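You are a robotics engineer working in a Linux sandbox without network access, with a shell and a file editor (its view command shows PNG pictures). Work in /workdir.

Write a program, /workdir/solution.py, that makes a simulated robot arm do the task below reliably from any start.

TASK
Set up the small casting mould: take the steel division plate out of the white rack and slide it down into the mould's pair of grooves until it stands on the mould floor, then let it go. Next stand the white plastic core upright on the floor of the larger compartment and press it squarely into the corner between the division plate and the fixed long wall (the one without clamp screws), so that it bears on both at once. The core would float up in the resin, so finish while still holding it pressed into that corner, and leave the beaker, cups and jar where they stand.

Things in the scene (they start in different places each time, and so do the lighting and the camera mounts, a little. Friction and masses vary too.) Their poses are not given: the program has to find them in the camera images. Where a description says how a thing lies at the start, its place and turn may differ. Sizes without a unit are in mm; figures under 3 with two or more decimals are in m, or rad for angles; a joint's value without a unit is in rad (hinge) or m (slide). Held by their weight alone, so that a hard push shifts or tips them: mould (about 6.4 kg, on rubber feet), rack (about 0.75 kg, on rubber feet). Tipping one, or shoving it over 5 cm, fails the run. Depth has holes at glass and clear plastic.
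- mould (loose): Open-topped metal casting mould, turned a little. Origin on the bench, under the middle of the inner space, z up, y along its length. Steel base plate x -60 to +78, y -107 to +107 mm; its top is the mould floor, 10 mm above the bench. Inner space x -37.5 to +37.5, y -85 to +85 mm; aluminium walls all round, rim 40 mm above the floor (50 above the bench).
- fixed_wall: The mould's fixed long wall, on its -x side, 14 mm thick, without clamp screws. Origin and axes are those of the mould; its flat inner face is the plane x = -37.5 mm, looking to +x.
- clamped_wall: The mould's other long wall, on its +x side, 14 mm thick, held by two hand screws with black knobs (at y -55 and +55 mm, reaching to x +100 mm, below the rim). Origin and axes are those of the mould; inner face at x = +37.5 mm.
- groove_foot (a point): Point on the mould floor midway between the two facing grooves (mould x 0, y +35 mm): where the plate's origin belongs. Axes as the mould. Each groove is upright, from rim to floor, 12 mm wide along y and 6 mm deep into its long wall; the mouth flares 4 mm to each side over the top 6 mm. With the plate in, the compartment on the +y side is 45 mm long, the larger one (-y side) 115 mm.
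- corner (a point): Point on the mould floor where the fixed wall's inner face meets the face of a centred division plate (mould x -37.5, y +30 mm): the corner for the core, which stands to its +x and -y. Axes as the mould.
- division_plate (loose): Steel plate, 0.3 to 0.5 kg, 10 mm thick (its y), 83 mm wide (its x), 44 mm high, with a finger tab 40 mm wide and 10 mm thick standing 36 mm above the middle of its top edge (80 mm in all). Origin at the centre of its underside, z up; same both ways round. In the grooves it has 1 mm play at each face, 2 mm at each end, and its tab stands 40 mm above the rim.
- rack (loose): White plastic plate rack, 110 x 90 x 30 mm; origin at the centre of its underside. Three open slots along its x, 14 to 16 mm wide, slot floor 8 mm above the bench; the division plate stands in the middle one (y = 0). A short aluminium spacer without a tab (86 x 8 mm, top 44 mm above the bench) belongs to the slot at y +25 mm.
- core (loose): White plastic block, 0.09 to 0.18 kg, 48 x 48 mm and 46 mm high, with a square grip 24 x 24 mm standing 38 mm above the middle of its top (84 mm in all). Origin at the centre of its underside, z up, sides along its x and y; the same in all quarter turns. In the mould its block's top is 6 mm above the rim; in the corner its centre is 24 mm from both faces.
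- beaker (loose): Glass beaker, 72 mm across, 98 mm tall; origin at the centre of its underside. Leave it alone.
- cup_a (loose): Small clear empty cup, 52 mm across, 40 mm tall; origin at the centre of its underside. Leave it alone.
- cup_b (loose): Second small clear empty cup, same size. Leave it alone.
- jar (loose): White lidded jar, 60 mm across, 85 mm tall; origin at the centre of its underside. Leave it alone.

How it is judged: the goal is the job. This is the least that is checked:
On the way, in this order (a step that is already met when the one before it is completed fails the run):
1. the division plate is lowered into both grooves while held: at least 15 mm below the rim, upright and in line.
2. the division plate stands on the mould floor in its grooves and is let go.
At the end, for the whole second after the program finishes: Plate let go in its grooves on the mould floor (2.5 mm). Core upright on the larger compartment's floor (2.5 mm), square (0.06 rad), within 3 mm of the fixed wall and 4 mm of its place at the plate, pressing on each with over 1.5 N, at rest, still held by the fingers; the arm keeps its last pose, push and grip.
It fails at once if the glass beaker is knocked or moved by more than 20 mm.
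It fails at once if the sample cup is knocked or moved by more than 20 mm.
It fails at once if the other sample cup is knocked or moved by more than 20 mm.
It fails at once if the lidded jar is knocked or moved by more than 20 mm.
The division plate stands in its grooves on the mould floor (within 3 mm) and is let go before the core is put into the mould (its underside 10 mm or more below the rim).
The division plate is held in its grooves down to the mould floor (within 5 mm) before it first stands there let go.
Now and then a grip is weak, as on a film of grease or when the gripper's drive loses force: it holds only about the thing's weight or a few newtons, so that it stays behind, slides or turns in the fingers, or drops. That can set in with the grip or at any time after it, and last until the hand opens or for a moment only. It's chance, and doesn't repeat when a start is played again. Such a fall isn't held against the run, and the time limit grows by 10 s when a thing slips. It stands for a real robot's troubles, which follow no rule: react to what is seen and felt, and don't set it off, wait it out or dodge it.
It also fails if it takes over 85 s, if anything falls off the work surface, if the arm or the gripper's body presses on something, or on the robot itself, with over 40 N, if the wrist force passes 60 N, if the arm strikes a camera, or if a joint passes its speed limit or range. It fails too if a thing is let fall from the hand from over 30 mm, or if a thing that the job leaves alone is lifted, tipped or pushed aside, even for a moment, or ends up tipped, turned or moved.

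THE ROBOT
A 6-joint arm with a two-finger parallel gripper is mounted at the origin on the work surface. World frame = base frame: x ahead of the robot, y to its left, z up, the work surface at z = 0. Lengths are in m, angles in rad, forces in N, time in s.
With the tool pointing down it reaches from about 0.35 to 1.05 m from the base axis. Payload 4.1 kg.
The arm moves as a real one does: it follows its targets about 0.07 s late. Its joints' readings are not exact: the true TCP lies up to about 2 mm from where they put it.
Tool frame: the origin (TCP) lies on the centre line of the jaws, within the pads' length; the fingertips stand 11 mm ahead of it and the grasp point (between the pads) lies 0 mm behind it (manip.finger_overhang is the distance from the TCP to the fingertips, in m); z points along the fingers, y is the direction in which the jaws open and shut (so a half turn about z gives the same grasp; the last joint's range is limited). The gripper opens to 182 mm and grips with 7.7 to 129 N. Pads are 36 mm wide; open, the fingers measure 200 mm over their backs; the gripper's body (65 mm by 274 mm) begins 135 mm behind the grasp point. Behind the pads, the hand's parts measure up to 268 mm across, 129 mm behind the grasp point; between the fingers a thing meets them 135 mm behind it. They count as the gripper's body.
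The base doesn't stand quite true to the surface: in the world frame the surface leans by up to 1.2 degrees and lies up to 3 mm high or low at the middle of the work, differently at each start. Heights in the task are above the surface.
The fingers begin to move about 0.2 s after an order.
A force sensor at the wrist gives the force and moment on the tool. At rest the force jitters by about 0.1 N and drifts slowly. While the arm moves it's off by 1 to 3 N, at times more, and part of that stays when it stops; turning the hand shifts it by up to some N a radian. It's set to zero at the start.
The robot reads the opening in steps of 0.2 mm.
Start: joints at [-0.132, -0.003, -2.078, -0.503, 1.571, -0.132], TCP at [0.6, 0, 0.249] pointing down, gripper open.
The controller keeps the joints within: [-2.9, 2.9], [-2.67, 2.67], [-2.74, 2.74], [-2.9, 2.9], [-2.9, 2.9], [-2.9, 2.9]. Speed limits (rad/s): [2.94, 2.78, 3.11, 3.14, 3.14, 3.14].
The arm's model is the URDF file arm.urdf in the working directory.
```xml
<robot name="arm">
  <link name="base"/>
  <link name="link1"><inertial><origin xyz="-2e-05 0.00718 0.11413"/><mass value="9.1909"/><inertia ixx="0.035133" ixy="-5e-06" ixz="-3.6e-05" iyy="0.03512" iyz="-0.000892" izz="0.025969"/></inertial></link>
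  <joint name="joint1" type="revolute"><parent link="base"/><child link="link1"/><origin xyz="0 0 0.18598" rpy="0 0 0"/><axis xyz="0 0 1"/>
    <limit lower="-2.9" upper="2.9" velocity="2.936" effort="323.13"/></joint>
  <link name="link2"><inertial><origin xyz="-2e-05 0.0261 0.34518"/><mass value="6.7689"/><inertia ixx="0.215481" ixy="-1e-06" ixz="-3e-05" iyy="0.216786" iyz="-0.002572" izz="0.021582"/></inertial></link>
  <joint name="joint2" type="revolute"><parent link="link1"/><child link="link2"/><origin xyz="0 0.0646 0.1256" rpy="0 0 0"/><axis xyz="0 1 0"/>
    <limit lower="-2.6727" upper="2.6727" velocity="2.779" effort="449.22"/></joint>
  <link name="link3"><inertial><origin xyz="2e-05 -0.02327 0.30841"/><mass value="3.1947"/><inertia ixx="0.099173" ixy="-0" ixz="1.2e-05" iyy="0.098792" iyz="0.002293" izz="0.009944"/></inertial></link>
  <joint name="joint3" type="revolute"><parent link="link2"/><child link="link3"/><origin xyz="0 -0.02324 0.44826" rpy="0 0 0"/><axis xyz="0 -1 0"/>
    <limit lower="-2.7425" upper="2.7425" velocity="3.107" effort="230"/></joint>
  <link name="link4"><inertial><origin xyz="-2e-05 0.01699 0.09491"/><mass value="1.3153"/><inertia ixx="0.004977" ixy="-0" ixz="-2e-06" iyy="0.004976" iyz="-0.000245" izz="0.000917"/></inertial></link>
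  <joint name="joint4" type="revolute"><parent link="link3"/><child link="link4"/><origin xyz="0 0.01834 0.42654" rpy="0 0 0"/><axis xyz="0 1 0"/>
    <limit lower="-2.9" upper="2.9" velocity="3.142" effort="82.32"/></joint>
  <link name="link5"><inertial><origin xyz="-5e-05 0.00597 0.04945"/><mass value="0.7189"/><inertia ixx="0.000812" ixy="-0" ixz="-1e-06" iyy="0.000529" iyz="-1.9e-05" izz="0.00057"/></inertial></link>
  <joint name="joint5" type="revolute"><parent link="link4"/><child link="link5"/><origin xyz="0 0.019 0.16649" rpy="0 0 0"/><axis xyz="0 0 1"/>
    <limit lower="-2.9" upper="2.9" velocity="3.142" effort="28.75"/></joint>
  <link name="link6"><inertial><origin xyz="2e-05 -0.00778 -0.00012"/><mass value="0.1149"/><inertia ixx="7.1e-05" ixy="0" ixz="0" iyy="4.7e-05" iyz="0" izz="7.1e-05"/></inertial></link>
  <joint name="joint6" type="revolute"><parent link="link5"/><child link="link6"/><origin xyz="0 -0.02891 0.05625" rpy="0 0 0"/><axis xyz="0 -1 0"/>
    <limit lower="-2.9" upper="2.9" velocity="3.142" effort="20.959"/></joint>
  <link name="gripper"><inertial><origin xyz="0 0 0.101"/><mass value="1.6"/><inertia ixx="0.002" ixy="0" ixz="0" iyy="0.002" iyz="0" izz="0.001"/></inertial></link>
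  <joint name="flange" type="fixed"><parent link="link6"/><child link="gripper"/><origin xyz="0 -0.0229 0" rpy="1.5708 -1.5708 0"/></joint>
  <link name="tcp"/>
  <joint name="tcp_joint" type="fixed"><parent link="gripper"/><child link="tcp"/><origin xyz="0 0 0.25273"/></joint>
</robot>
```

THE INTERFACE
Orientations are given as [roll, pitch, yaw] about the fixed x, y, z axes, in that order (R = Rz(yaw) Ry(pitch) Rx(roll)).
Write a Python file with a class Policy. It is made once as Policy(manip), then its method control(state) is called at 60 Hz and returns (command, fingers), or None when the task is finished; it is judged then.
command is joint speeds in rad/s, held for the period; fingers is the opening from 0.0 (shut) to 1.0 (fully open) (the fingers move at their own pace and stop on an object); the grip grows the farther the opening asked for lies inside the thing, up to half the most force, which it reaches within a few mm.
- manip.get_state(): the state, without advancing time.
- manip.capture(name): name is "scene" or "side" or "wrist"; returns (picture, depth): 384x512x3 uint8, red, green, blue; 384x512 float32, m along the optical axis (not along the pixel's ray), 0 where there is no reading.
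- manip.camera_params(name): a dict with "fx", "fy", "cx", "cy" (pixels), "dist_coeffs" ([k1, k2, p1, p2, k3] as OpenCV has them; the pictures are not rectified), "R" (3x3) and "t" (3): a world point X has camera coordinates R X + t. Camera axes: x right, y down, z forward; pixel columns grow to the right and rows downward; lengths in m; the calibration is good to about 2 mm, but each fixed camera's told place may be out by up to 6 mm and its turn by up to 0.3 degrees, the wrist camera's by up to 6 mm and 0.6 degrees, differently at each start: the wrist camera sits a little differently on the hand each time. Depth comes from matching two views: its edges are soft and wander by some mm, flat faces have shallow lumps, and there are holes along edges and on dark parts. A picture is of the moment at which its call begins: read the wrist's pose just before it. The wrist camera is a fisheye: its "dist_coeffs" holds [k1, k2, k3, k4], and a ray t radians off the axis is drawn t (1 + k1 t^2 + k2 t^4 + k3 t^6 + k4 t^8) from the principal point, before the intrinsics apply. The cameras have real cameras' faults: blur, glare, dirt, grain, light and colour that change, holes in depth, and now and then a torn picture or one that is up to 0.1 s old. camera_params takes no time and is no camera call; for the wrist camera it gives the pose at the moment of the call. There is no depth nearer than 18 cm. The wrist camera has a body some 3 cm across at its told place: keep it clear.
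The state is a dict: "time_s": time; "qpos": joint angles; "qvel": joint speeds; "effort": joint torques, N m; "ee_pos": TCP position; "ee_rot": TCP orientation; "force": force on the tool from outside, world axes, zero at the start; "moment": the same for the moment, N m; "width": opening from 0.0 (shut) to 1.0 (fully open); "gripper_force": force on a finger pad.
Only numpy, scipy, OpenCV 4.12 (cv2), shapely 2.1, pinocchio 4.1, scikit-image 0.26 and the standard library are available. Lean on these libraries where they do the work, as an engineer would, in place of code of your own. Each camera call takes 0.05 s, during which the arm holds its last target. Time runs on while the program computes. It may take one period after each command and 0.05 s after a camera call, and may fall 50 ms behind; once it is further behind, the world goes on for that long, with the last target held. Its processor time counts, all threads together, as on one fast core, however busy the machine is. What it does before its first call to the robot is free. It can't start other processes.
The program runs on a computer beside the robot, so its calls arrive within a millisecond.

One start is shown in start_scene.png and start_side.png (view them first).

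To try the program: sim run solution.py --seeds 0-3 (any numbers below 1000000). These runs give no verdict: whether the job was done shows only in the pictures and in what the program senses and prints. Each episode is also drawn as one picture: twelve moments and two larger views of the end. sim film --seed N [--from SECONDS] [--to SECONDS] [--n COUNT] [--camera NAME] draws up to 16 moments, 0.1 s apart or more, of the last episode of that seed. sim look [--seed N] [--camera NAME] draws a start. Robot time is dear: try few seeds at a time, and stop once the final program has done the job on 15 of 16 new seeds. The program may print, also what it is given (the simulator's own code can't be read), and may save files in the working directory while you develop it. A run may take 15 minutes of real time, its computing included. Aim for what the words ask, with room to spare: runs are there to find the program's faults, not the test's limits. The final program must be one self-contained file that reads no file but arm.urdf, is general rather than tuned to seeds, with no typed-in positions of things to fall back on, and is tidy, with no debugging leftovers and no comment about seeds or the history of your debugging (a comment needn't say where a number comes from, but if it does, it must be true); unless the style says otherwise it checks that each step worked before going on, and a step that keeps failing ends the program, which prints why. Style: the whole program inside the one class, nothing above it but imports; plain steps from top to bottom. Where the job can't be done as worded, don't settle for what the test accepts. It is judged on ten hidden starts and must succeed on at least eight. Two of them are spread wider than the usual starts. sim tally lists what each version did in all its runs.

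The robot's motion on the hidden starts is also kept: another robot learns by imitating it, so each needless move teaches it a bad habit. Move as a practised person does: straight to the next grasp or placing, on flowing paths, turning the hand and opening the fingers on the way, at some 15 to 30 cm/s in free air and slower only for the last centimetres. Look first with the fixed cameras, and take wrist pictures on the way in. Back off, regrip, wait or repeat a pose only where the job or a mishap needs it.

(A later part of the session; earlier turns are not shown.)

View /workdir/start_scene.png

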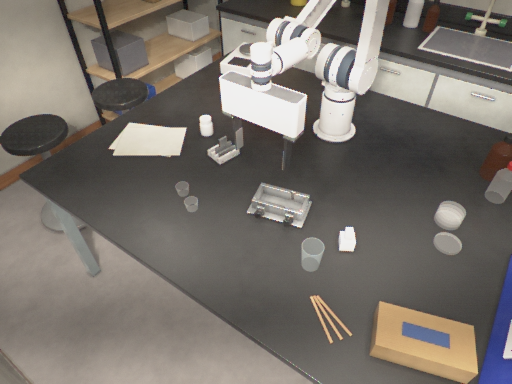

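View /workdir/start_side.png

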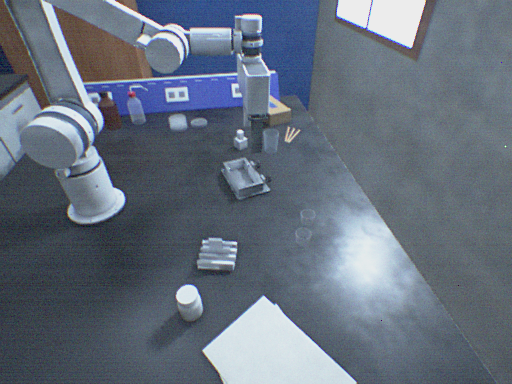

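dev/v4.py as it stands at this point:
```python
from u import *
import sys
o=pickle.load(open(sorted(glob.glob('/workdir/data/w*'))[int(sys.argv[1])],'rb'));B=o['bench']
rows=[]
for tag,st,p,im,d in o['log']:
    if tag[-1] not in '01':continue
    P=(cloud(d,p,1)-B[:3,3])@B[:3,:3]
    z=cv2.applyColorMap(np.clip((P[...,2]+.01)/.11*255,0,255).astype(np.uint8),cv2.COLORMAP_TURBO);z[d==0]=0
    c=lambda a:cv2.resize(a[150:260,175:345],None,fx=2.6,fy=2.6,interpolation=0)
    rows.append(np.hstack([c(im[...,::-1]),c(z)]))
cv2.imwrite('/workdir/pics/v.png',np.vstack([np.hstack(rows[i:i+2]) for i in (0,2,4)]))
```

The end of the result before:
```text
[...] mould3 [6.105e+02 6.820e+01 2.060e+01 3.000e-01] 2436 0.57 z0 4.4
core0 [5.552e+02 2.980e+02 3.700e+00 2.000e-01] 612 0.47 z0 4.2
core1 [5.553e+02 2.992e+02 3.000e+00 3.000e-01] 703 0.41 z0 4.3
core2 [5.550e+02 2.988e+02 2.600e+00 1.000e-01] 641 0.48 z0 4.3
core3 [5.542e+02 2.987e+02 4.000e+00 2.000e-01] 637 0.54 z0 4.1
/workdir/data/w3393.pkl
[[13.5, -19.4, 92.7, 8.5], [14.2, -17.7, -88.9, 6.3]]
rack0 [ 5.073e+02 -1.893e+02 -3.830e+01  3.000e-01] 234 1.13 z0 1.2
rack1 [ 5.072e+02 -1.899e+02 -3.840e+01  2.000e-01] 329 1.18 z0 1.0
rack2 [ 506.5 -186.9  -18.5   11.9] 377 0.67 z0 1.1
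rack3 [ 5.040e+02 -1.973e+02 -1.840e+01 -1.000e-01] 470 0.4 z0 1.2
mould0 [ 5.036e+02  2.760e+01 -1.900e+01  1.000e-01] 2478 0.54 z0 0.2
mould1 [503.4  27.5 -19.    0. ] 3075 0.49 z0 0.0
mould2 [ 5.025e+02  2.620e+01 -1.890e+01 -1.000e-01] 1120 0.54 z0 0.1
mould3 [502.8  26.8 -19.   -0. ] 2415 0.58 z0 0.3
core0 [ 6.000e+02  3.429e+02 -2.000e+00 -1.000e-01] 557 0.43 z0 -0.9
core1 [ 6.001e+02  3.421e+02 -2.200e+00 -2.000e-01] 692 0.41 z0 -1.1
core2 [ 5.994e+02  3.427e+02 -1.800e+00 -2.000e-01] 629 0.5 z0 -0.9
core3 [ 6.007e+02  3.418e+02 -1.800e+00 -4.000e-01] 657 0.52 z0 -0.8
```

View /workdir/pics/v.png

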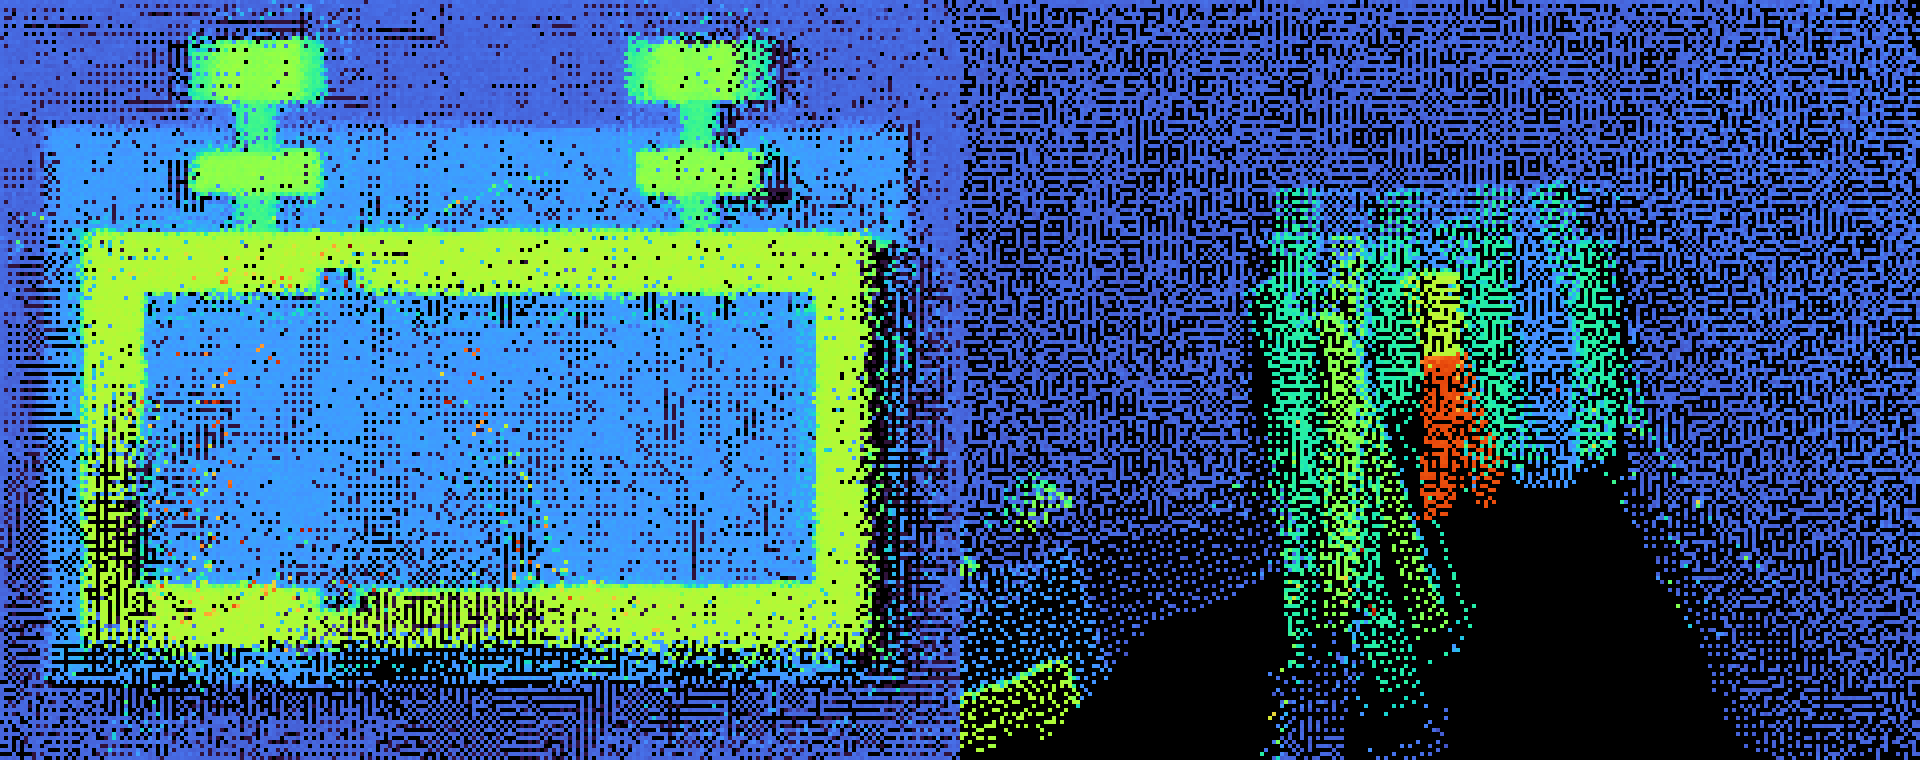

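```bash
cd /workdir; cat > solution.py <<'E'
import cv2
import numpy as np
import pinocchio as pin
from scipy.optimize import least_squares
from scipy.spatial.transform import Rotation


class Policy:
    DT = 1 / 60
    FULL_OPENING = 0.182

    # Shapes as boxes: x from, x to, y from, y to, z from, z to.
    MOULD = np.array([[-51.5, -37.5, -99, 99, 10, 50], [37.5, 51.5, -99, 99, 10, 50],
                      [-37.5, 37.5, -99, -85, 10, 50], [-37.5, 37.5, 85, 99, 10, 50],
                      [-60, 78, -107, 107, 0, 10],
                      [60, 100, -70, -40, 10, 44], [60, 100, 40, 70, 10, 44]]) / 1000
    WALLS = MOULD[:4]
    PLATE = np.array([[-41.5, 41.5, -5, 5, 0, 44], [-20, 20, -5, 5, 44, 80]]) / 1000
    FULL_RACK = np.array([[-55, 55, -45, 45, 0, 30], [-41.5, 41.5, -5, 5, 8, 52],
                          [-20, 20, -5, 5, 52, 88]]) / 1000
    CORE = np.array([[-24, 24, -24, 24, 0, 46], [-12, 12, -12, 12, 46, 84]]) / 1000
    FLOOR, RIM = 0.010, 0.050
    CELL = 0.004
    AREA = np.array([[0.25, -0.65], [1.05, 0.65]])

    def __init__(self, manip):
        cv2.setNumThreads(1)
        self.model = pin.buildModelFromUrdf("arm.urdf")
        self.data = self.model.createData()
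        self.tcp = self.model.getFrameId("tcp")
        self.manip = manip
        self.rays = {}
        self.script = self.job()

    def control(self, state):
        self.state = state
        return next(self.script, None)

    def job(self):
        self.q = self.state["qpos"].copy()
        self.clock, self.strokes, self.opening = 0.0, [], self.FULL_OPENING
        self.survey()
        self.goal = np.r_[self.hand().translation, 0, 0]
        self.pose = self.goal.copy()
        yield from self.pick(self.PLATE, self.plate, 0.063, np.pi, self.yaw(self.mould))
        yield from self.insert_plate()
        yaw = self.yaw(self.mould)
        azimuth = np.arctan2(*self.mould.translation[1::-1])
        yaw = self.nearest(yaw + np.pi / 2, azimuth, np.pi)
        yield from self.pick(self.CORE, self.core, 0.063, np.pi / 2, yaw)
        yield from self.press_core(yaw)

    def pick(self, shape, thing, height, period, next_yaw):
        yaw = self.nearest(self.yaw(thing), (self.goal[3] + next_yaw) / 2, period)
        grasp = np.r_[thing.translation + [0, 0, height], yaw, 0]
        self.opening = 0.06
        yield from self.travel(grasp + [0, 0, 0.045, 0, 0], 0.125, 0.11)
        points = self.wrist_points(thing.translation)
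        thing = self.upright(thing.translation, yaw)
        if shape is self.PLATE:
            thing, _ = self.fit(points[points[:, 2] > 0.049], shape, thing, [0, 1, 5], 0.025)
            thing, n = self.fit(points[points[:, 2] > 0.034], shape, thing, [0, 1, 5], 0.003)
        else:
            thing, _ = self.fit(points[points[:, 2] > 0.012], shape, thing, [0, 1, 5], 0.02)
            thing, n = self.fit(points[points[:, 2] > 0.012], shape, thing, [0, 1, 5], 0.003)
        print('fit', n, thing.translation + [0, 0, height] - grasp[:3], self.yaw(thing) - yaw)
        grasp = np.r_[thing.translation + [0, 0, height], self.nearest(self.yaw(thing), yaw, period), 0]
        thickness = 2 * shape[1, 3]
        self.opening = thickness + 0.02
        self.move(np.r_[grasp[:2], self.goal[2], grasp[3:]], 0.3)
        yield from self.wait(self.move(grasp) - 0.1)
        self.opening = thickness - 0.01
        for _ in range(70):
            yield from self.tick()
            if self.state["gripper_force"] > 40:
                break
        self.held = self.hand().actInv(thing)
        print('grip', self.state["gripper_force"], self.state["width"] * 182, self.held.translation)
        self.held.translation[1] = 0

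    def insert_plate(self):
        yaw = self.nearest(self.yaw(self.mould), self.goal[3], np.pi)
        foot = self.mould.act(np.array([0, 0.035, self.FLOOR]))
        yield from self.travel(np.r_[foot[:2], self.RIM + 0.015 + 0.063, yaw, 0], 0.145, 0.115)
        points = self.wrist_points(self.mould.translation)
        self.refine_mould(points)
        seen, n = self.fit(points, self.PLATE, self.hand() * self.held, [0, 2, 4], 0.008)
        seen, n = self.fit(points, self.PLATE, seen, [0, 2, 4], 0.003)
        print('inhand', n, pin.log6((self.hand() * self.held).actInv(seen)).vector.round(4))
        yaw = self.nearest(self.yaw(self.mould), self.goal[3], np.pi)
        foot = self.mould.act(np.array([0, 0.035, self.FLOOR]))
        seat = self.upright(foot, yaw).act(np.array([-self.held.translation[0], 0, self.held.translation[2]]))
        yield from self.wait(self.move(np.r_[seat + [0, 0, 0.045], yaw, 0]))
        zero = self.state["force"].copy()
        while self.goal[2] > seat[2] - 0.008 and (self.state["force"] - zero)[2] < 6:
            self.goal[2] -= 0.015 * self.DT
            yield from self.tick()
        yield from self.wait(0.4)
        print('seated', self.hand().translation - seat, self.state["force"] - zero)
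        self.opening = 0.06
        yield from self.wait(0.45)

    def press_core(self, yaw):
        spot = self.mould.act(np.array([-0.0135 + 0.007, 0.006 - 0.008, self.FLOOR]))
        yield from self.travel(np.r_[spot[:2], self.RIM + 0.015 + 0.063, yaw, 0], 0.175, 0.14)
        points = self.wrist_points(self.mould.translation)
        self.refine_mould(points)
        seen, n = self.fit(points, self.CORE, self.hand() * self.held, [0, 2, 4], 0.008)
        seen, n = self.fit(points, self.CORE, seen, [0, 2, 4], 0.003)
        print('inhand', n, pin.log6((self.hand() * self.held).actInv(seen)).vector.round(4))
        yaw = self.nearest(self.yaw(self.mould), self.goal[3], np.pi / 2)
        spot = self.mould.act(np.array([-0.0135 + 0.007, 0.006 - 0.008, self.FLOOR]))
        seat = self.upright(spot, yaw).act(np.array([-self.held.translation[0], 0, self.held.translation[2]]))
        yield from self.wait(self.move(np.r_[seat + [0, 0, 0.006], yaw, 0]) + 0.1)
        zero = self.state["force"].copy()
        want = np.array([10, -10, 2.5])
        R = self.mould.rotation
        for _ in range(240):
            force = R.T @ (self.state["force"] - zero)
            v = np.clip((force - want) * [0.0006, 0.0006, 0.002], -0.008, 0.008)
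            self.goal[:3] += R @ v * self.DT
            yield from self.tick()
        print('pressed', force, self.mould.actInv(self.hand() * self.held).translation)

    def refine_mould(self, points):
        walls = points[(points[:, 2] > 0.016) & (points[:, 2] < 0.056)]
        old = self.mould
        for gate in (0.015, 0.003):
            self.mould, n = self.fit(walls, self.WALLS, self.mould, [0, 1, 5], gate)
        print('mould', n, pin.log6(old.actInv(self.mould)).vector.round(4))

    # ---------------------------------------------------------------- seeing

    def survey(self):
        clouds = [self.cloud(name) for name in ("scene", "side")]
        planes = [self.bench_plane(points) for points in clouds]
        plane = np.mean(planes, axis=0)
        self.bench = pin.SE3(self.turn_between([0, 0, 1], [*-plane[:2], 1]), np.array([0, 0, plane[2]]))
        self.calibrate_wrist()
        for points, own in zip(clouds, planes):
            points[:, 2] -= points[:, :2] @ own[:2] + own[2]
        self.heights = self.height_map(np.vstack(clouds))
        self.mould = self.search(self.MOULD, 2 * np.pi)
        self.plate = self.search(self.FULL_RACK, np.pi) * self.upright([0, 0, 0.008], 0)
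        self.core = self.search(self.CORE, np.pi / 2)

    def calibrate_wrist(self):
        hand = self.hand()
        points = self.cloud("wrist")
        plane = self.bench_plane(points)
        hand = self.bench * hand
        turn = self.turn_between(hand.rotation.T @ [*-plane[:2], 1], hand.rotation.T @ self.bench.rotation[:, 2])
        local = self.into(hand, points) @ turn.T
        marks = []
        for side in (1, -1):
            finger = local[(np.abs(local - [0, side * 0.093, -0.016]) < [0.03, 0.016, 0.038]).all(axis=1)]
            behind = side * (finger[:, 1] - np.median(finger[:, 1]))
            pad, edge = finger[np.abs(behind) < 0.0015], finger[(behind > 0.002) & (behind < 0.007)]
            marks.append([np.median(edge[:, 0]), np.median(pad[:, 1]), np.percentile(pad[:, 2], 99)])
        self.wrist_fix = pin.SE3(turn, [0.018, 0, 0.009] - np.mean(marks, axis=0))
        points = self.onto(self.hand() * self.wrist_fix, self.into(hand, points))
        plane = self.bench_plane(points)
        self.bench.translation[2] += plane @ [0.6, 0, 1]
        print('cal', np.round(marks, 4).tolist(), plane @ [0.6, 0, 1])

    def cloud(self, name):
        cam = self.manip.camera_params(name)
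        _, depth = self.manip.capture(name)
        if name not in self.rays:
            u, v = np.meshgrid(np.arange(depth.shape[1]), np.arange(depth.shape[0]))
            xy = np.dstack([(u - cam["cx"]) / cam["fx"], (v - cam["cy"]) / cam["fy"]])
            if name == "wrist":
                angles = np.linspace(0, 1.5, 1500)
                drawn = angles * np.polyval([*cam["dist_coeffs"][3::-1], 1], angles ** 2)
                radius = np.linalg.norm(xy, axis=2) + 1e-9
                xy *= (np.tan(np.interp(radius, drawn, angles)) / radius)[..., None]
            else:
                xy = cv2.undistortPoints(xy.reshape(-1, 1, 2), np.eye(3), cam["dist_coeffs"]).reshape(xy.shape)
            self.rays[name] = np.dstack([xy, np.ones_like(depth)])
        seen = depth > 0
        return (self.rays[name][seen] * depth[seen][:, None] - cam["t"]) @ cam["R"]

    def wrist_points(self, centre):
        self.state = self.manip.get_state()
        hand = self.hand()
        local = self.onto(self.wrist_fix, self.into(self.bench * hand, self.cloud("wrist")))
        local = local[np.hypot(local[:, 0], local[:, 1]) < 0.2]
        gap = self.state["width"] * self.FULL_OPENING / 2
        fingers = (local[:, 2] < 0.016) & (np.abs(local[:, 0]) < 0.024) & (np.abs(local[:, 1]) > gap - 0.001)
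        points = self.onto(hand, local[~fingers])
        low = points[np.abs(points[:, 2]) < 0.02, 2]
        level = np.percentile(low, 25)
        level = np.median(low[np.abs(low - level) < 0.004])
        print('level', level)
        return points - [0, 0, level]

    @staticmethod
    def bench_plane(points):
        points = points[::7]
        points = points[(points[:, 0] > 0.3) & (points[:, 0] < 0.95) & (np.abs(points[:, 1]) < 0.55)]
        terms = np.c_[points[:, :2], np.ones(len(points))]
        plane = np.zeros(3)
        for band in (0.025, 0.012, 0.006, 0.004):
            near = np.abs(terms @ plane - points[:, 2]) < band
            plane = np.linalg.lstsq(terms[near], points[near, 2], rcond=None)[0]
        return plane

    def height_map(self, points):
        size = np.round((self.AREA[1] - self.AREA[0]) / self.CELL).astype(int)
        cells = np.round((points[:, :2] - self.AREA[0]) / self.CELL).astype(int)
        inside = (cells >= 0).all(axis=1) & (cells < size).all(axis=1) & (points[:, 2] < 0.13)
        heights = np.zeros(size, np.float32)
        np.maximum.at(heights, tuple(cells[inside].T), points[inside, 2].astype(np.float32))
        return cv2.morphologyEx(heights, cv2.MORPH_CLOSE, np.ones((3, 3)))

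    def search(self, shape, period):
        half = int(np.hypot(np.abs(shape[:, :2]).max(), np.abs(shape[:, 2:4]).max()) / self.CELL) + 4
        gx, gy = np.mgrid[-half:half + 1, -half:half + 1] * self.CELL
        matches = []
        for yaw in np.arange(-period / 2, period / 2, np.radians(10)):
            x, y = np.cos(yaw) * gx + np.sin(yaw) * gy, np.cos(yaw) * gy - np.sin(yaw) * gx
            model = np.max([(x > b[0]) * (x < b[1]) * (y > b[2]) * (y < b[3]) * b[5] for b in shape], axis=0)
            window = cv2.dilate((model > 0).astype(float), np.ones((5, 5)))
            misfit = 1 + (cv2.filter2D(self.heights ** 2, -1, window)
                          - 2 * cv2.filter2D(self.heights, -1, model)) / np.sum(model ** 2)
            cell = np.unravel_index(misfit.argmin(), misfit.shape)
            matches.append((misfit[cell], *(self.AREA[0] + self.CELL * np.array(cell)), yaw))
        misfit, x, y, yaw = min(matches)
        print('search', np.round(min(matches), 3))
        return self.upright([x, y, 0], yaw)

    def fit(self, points, shape, pose, axes, gate):
        local = self.into(pose, points)
        bounds = (local > shape[:, 0::2].min(axis=0) - gate) & (local < shape[:, 1::2].max(axis=0) + gate)
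        local = local[bounds.all(axis=1)]
        local = local[np.abs(self.distance(local, shape)) < gate]
        count = len(local)
        local = local[::1 + count // 900]
        twists = np.diag([1, 1, 1, 20, 20, 20])[:, axes] / 1000

        def residuals(step):
            return 1000 * self.distance(self.into(pin.exp6(twists @ step), local), shape)

        step = least_squares(residuals, np.zeros(len(axes)), loss="cauchy", f_scale=gate * 350,
                             ftol=1e-3, max_nfev=15).x
        return pose * pin.exp6(twists @ step), count

    @staticmethod
    def distance(points, shape):
        beyond = np.maximum(shape[:, 0::2, None] - points.T, points.T - shape[:, 1::2, None])
        outside = np.sqrt(np.sum(np.maximum(beyond, 0) ** 2, axis=1))
        return np.min(outside + np.minimum(beyond.max(axis=1), 0), axis=0)

    # ---------------------------------------------------------------- moving

    def travel(self, goal, cruise, clear):
        """Rise to the cruise height, cross over and come down to the goal, in one curve."""
        if self.goal[2] < cruise:
            self.move(np.r_[self.goal[:2], cruise, self.goal[3:]])
            while self.pose[2] < clear:
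                yield from self.tick()
        crossing = self.move(np.r_[goal[:2], self.goal[2], goal[3:]])
        if self.goal[2] > cruise:
            self.move(np.r_[self.goal[:2], cruise, self.goal[3:]], crossing)
        yield from self.wait(crossing - 0.25)
        yield from self.wait(self.move(goal, 0.55) - 0.1)

    def move(self, goal, duration=None):
        step = goal - self.goal
        length = np.linalg.norm(step[:3])
        duration = duration or max(length / 0.19, np.sqrt(length / 0.2), np.abs(step[3:]).max() / 1.1, 0.1)
        self.strokes.append((self.clock, duration, step))
        self.goal = self.goal + step
        return duration

    def wait(self, duration):
        for _ in range(round(duration / self.DT)):
            yield from self.tick()

    def tick(self):
        self.clock += self.DT
        self.strokes = [s for s in self.strokes if self.clock < s[0] + s[1]]
        self.pose = self.goal.copy()
        for start, duration, step in self.strokes:
            u = (self.clock - start) / duration
            self.pose -= (1 - u * u * (3 - 2 * u)) * step
        target = self.bench * pin.SE3(pin.rpy.rpyToMatrix(np.pi, self.pose[4], self.pose[3]), self.pose[:3])
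        q = self.q.copy()
        for _ in range(2):
            jacobian = pin.computeFrameJacobian(self.model, self.data, q, self.tcp)
            pin.framesForwardKinematics(self.model, self.data, q)
            q += np.linalg.solve(jacobian, pin.log6(self.data.oMf[self.tcp].actInv(target)).vector)
        speeds = (q - self.q) / self.DT
        speeds /= max(1, np.abs(speeds).max() / 2.2)
        self.q += speeds * self.DT
        yield speeds, self.opening / self.FULL_OPENING

    # -------------------------------------------------------------- geometry

    def hand(self):
        return self.bench.actInv(pin.SE3(pin.rpy.rpyToMatrix(self.state["ee_rot"]), self.state["ee_pos"]))

    @staticmethod
    def upright(position, yaw):
        return pin.SE3(pin.rpy.rpyToMatrix(0, 0, yaw), np.array(position, float))

    @staticmethod
    def yaw(pose):
        return np.arctan2(pose.rotation[1, 0], pose.rotation[0, 0])

    @staticmethod
    def nearest(angle, to, period):
        return angle + period * np.round((to - angle) / period)

    @staticmethod
    def into(pose, points):
        return (points - pose.translation) @ pose.rotation

    @staticmethod
    def onto(pose, points):
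        return points @ pose.rotation.T + pose.translation

    @staticmethod
    def turn_between(source, target):
        return Rotation.align_vectors([target], [source])[0].as_matrix()
E
cat > dev/wrap.py <<'E'


import os, pickle, time
class _Spy:
    def __init__(s,m,log): s.m=m; s.log=log
    def __getattr__(s,k): return getattr(s.m,k)
    def capture(s,n):
        st=s.m.get_state();p=s.m.camera_params(n);im,d=s.m.capture(n);s.log.append((n,st,p,im,d));return im,d
_Base=Policy
class Policy(_Base):
    def __init__(s,m):
        s._pics=[];s._log=[];s._id=os.getpid()
        np.set_printoptions(suppress=True,precision=4,linewidth=150)
        _Base.__init__(s,_Spy(m,s._pics))
    def _save(s):
        pickle.dump(dict(pics=s._pics,log=s._log,bench=s.bench.homogeneous,fix=s.wrist_fix.homogeneous,mould=s.mould.homogeneous),open('/workdir/data/r%d.pkl'%s._id,'wb'))
    def control(s,st):
        try: r=_Base.control(s,st)
        except Exception:
            s._save();print('log',s._id);raise
        if not s._log: print('log',s._id)
        s._log.append(np.r_[st['time_s'],s.pose,s.hand().translation,st['force'],st['moment'],st['width']*182,st['gripper_force'],s.opening*1e3,st['qpos'],s.q])
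        if r is None: s._save()
        return r
E
cat > dev/go.sh <<'E'
#!/bin/bash
cd /workdir; cat solution.py dev/wrap.py $2 > dev/_run.py; sim run dev/_run.py --seeds $1
E
chmod +x dev/go.sh
cat > dev/plot.py <<'E'
import numpy as np,cv2,pickle,sys
o=pickle.load(open('/workdir/data/r%s.pkl'%sys.argv[1],'rb'));L=np.array(o['log'])
t0,t1=(float(sys.argv[2]),float(sys.argv[3])) if len(sys.argv)>2 else (0,99)
v=np.linalg.norm(np.gradient(L[:,6:9],L[:,0],axis=0),axis=1)*100
err=(L[:,6:9]-np.array([np.interp(L[:,0]-.07-1/60,L[:,0],L[:,k]) for k in (1,2,3)]).T)*1e3
m=(L[:,0]>=t0)&(L[:,0]<=t1);t=L[m,0]
rows=[]
for name,Y in (('z cmd,meas',L[:,[3,8]]*1e3),('speed',v[:,None]),('err mm',np.clip(err,-6,6)),('force',L[:,9:12]),('moment',L[:,12:15]),('width,gf,ask',np.clip(L[:,15:18],0,80))):
    Y=Y[m];im=np.full((190,1600,3),255,np.uint8);lo,hi=Y.min(),Y.max()+1e-6
    X=lambda t_:(50+(t_-t[0])/(t[-1]-t[0])*1540);Z=lambda y:(175-(y-lo)/(hi-lo)*165)
    for g in np.arange(np.ceil(t[0]),t[-1],1 if t[-1]-t[0]>6 else .25):
        cv2.line(im,(int(X(g)),0),(int(X(g)),190),(220,)*3);cv2.putText(im,'%g'%g,(int(X(g)),188),0,.35,0)
    for y in np.r_[np.linspace(lo,hi,5),0]:
        cv2.line(im,(50,int(Z(y))),(1600,int(Z(y))),(220,)*3);cv2.putText(im,'%.2f'%y,(0,int(Z(y))+4),0,.35,0)
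    for k in range(Y.shape[1]): cv2.polylines(im,[np.c_[X(t),Z(Y[:,k])].astype(np.int32)],0,[(0,0,220),(0,150,0),(220,0,0)][k],1,cv2.LINE_AA)
    cv2.putText(im,name,(60,15),0,.5,0);rows.append(im)
cv2.imwrite('/workdir/pics/v.png',np.vstack(rows))
E
dev/go.sh 0-1
```

```text
seed 0: ran (19.19 s, 0.34 s of it while the program computed)
  peaks (forces smoothed over 0.04 s; joint_speed as a share of its limit): {'wrist_N': 21.06, 'joint_speed': 0.6}
  printed:
    cal [[0.015, 0.0927, 0.0052], [0.0142, -0.0892, 0.0053]] -0.005813658102325502
    search [ 0.426  0.47   0.002 -0.349]
    search [ 0.293  0.594 -0.162  0.524]
    search [ 0.295  0.546  0.282 -0.087]
    log 7362
    level 0.0004601719988699682
    fit 299 [-0.0035  0.001   0.    ] -0.1813248771125509
    grip 64.4006896018982 9.849341238471675 [ 0.0003 -0.0001  0.0621]
    level -0.0008038742093765261
    mould 2567 [-0.0009  0.006   0.      0.     -0.     -0.0339]
    inhand 261 [ 0.0003 -0.      0.0015  0.      0.0005 -0.    ]
    seated [ 0.0021 -0.0004 -0.0014] [-4.4291 -0.4001 23.9846]
    level -0.0011113627462808334
    fit 754 [-0.0003  0.0009  0.    ] -0.09864345845700144
    grip 64.43142771720886 23.787088274044798 [-0.001  -0.0002  0.0621]
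    level -0.0012183081118810335
    mould 1261 [ 0.0008 -0.0023  0.      0.      0.      0.004 ]
    inhand 814 [ 0.0004  0.      0.0003 -0.     -0.0001 -0.    ]
    pressed [13.6279 -9.0541  2.9955] [-0.0136  0.0088  0.0152]
seed 1: stopped at 15.79 s: the force at the wrist passed 60 N (15.79 s, 0.32 s of it while the program computed)
  peaks (forces smoothed over 0.04 s; joint_speed as a share of its limit): {'wrist_N': 61.92, 'joint_speed': 0.33}
  printed:
    cal [[0.0154, 0.0876, 0.0076], [0.0148, -0.095, 0.0072]] 0.004886704514262258
    search [0.428 0.614 0.066 0.349]
    search [ 0.257  0.498 -0.434  0.   ]
    search [0.174 0.558 0.298 0.087]
    log 7361
    level 0.0010382672735766707
    fit 324 [0.0028 0.0008 0.    ] -0.1210544806615117
    grip 63.89570116996765 9.849341238471675 [ 0.0004 -0.003   0.0626]
    level 0.0002014560430601553
    mould 2698 [-0.002   0.0031  0.      0.      0.      0.0146]
    inhand 246 [-0.001   0.      0.0017 -0.      0.0152  0.    ]
    seated [ 0.0018  0.0004 -0.0007] [-3.4777 -0.4414 17.9266]
    level -8.551729015902898e-05
    fit 834 [-0.0022  0.0008  0.    ] -0.017917910737350287
    grip 64.35394763946533 23.787088274044798 [-0.0016 -0.0007  0.0621]
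seed 0 drawn, picture: /workdir/pics/film_13_0.png
seed 1 drawn, picture: /workdir/pics/film_13_1.png
2 run
```

```bash
cd /workdir; python3 dev/plot.py 7361; cp pics/v.png pics/v2.png; python3 dev/plot.py 7362
```

View /workdir/pics/v.png

View /workdir/pics/film_13_1.png

```text
Traceback (most recent call last):
  File "/workdir/dev/plot.py", line 2, in <module>
    o=pickle.load(open('/workdir/data/r%s.pkl'%sys.argv[1],'rb'));L=np.array(o['log'])
                  ~~~~^^^^^^^^^^^^^^^^^^^^^^^^^^^^^^^^^^^^^^^^^^
FileNotFoundError: [Errno 2] No such file or directory: '/workdir/data/r7361.pkl'
```

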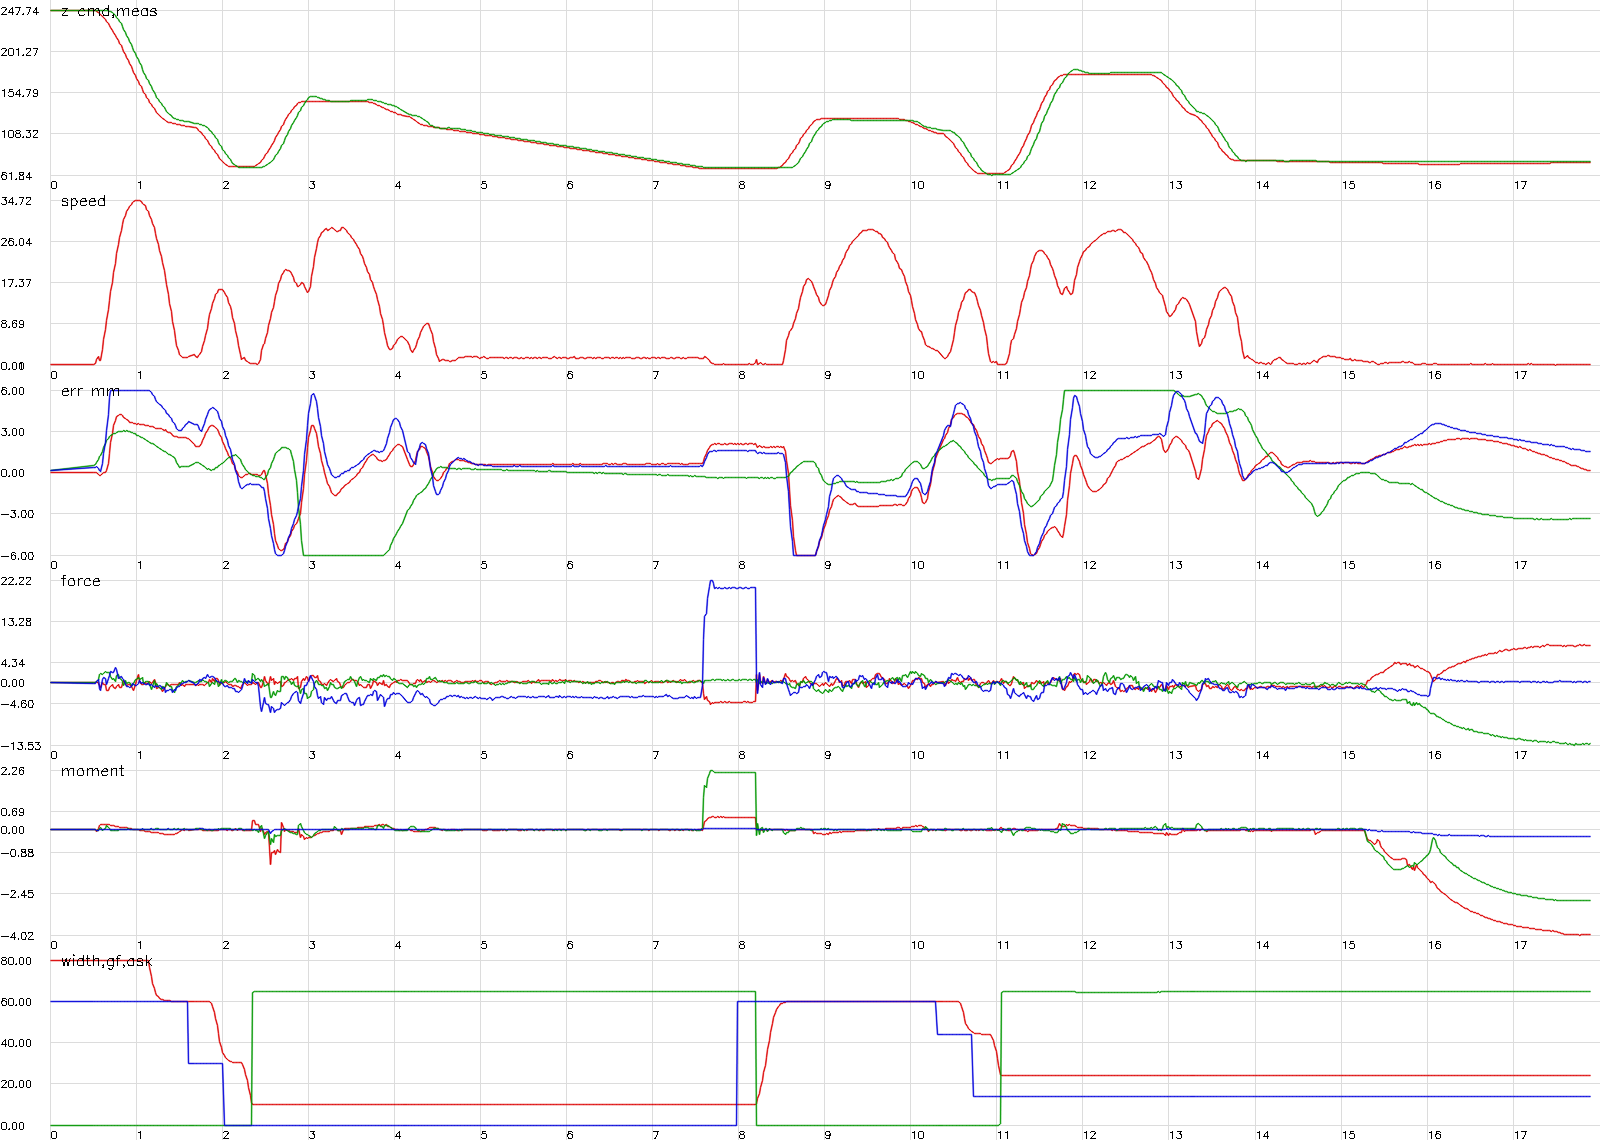

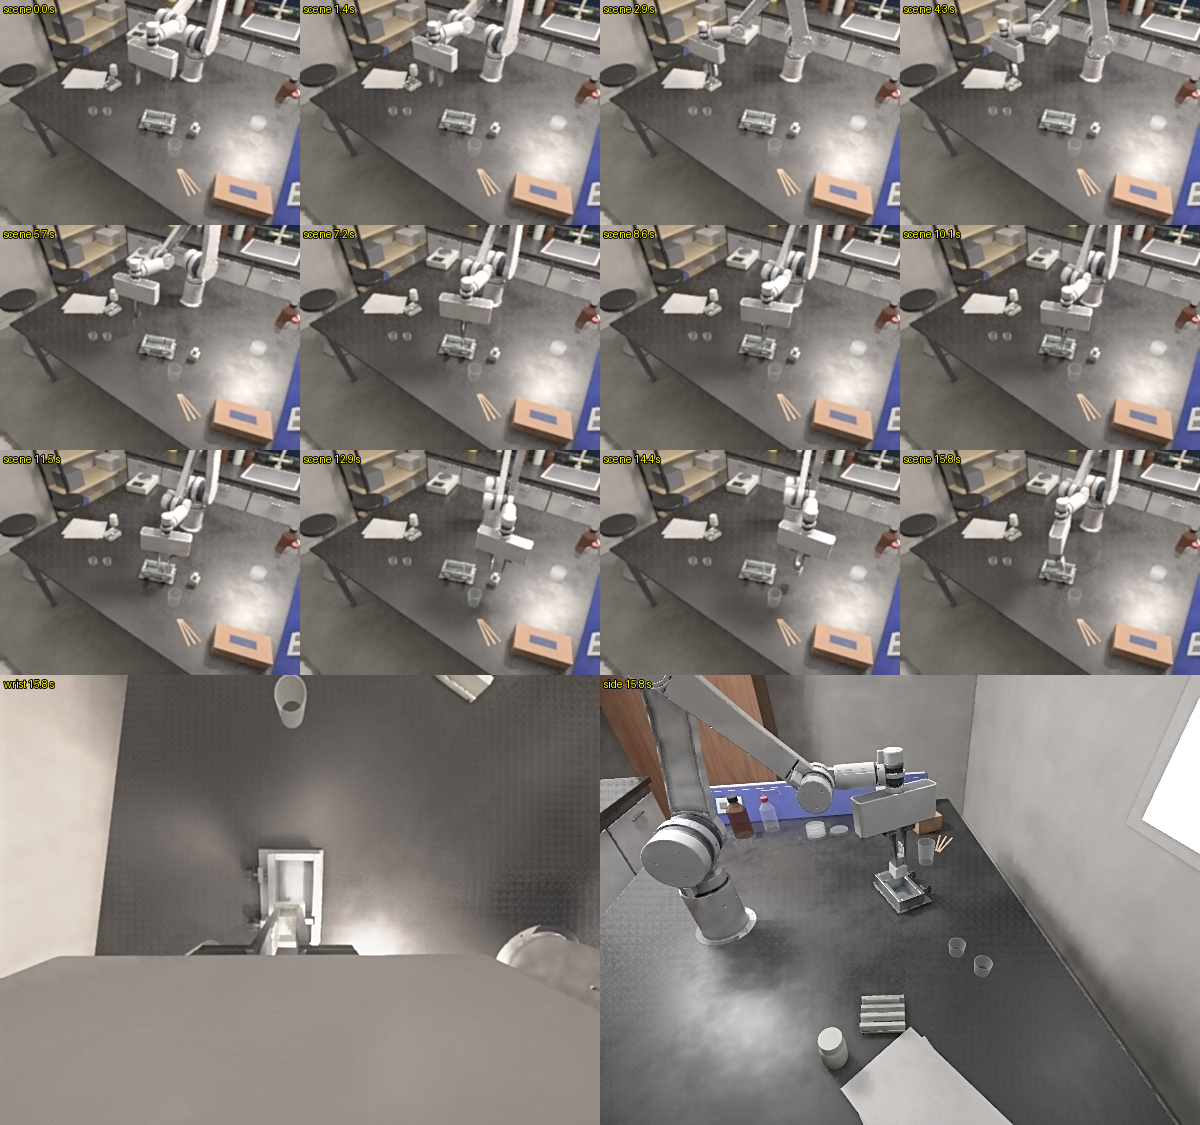

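```bash
cd /workdir; cat > dev/pj.py <<'E'
import numpy as np,cv2,pickle,sys
o=pickle.load(open('/workdir/data/r%s.pkl'%sys.argv[1],'rb'));L=np.array(o['log'])[1:]
t=L[:,0];q=L[:,18:24];c=L[:,24:30]
rows=[]
for j in range(6):
    v=np.gradient(c[:,j],t)
    e=(q[:,j]-np.interp(t-.07-1/60,t,c[:,j]))*1e3
    Y=np.c_[np.clip(e,-20,20),np.clip(v*25,-20,20)];im=np.full((190,1600,3),255,np.uint8);lo,hi=-20,20
    X=lambda t_:(50+(t_-t[0])/(t[-1]-t[0])*1540);Z=lambda y:(175-(y-lo)/(hi-lo)*165)
    for g in np.arange(np.ceil(t[0]),t[-1],1):
        cv2.line(im,(int(X(g)),0),(int(X(g)),190),(220,)*3);cv2.putText(im,'%g'%g,(int(X(g)),188),0,.35,0)
    for y in np.linspace(lo,hi,9):
        cv2.line(im,(50,int(Z(y))),(1600,int(Z(y))),(220,)*3);cv2.putText(im,'%.2f'%y,(0,int(Z(y))+4),0,.35,0)
    for k in range(Y.shape[1]): cv2.polylines(im,[np.c_[X(t),Z(Y[:,k])].astype(np.int32)],0,[(0,0,220),(0,150,0),(220,0,0)][k],1,cv2.LINE_AA)
    rows.append(im)
cv2.imwrite('/workdir/pics/v.png',np.vstack(rows))
E
python3 dev/pj.py 7362
```

View /workdir/pics/v.png

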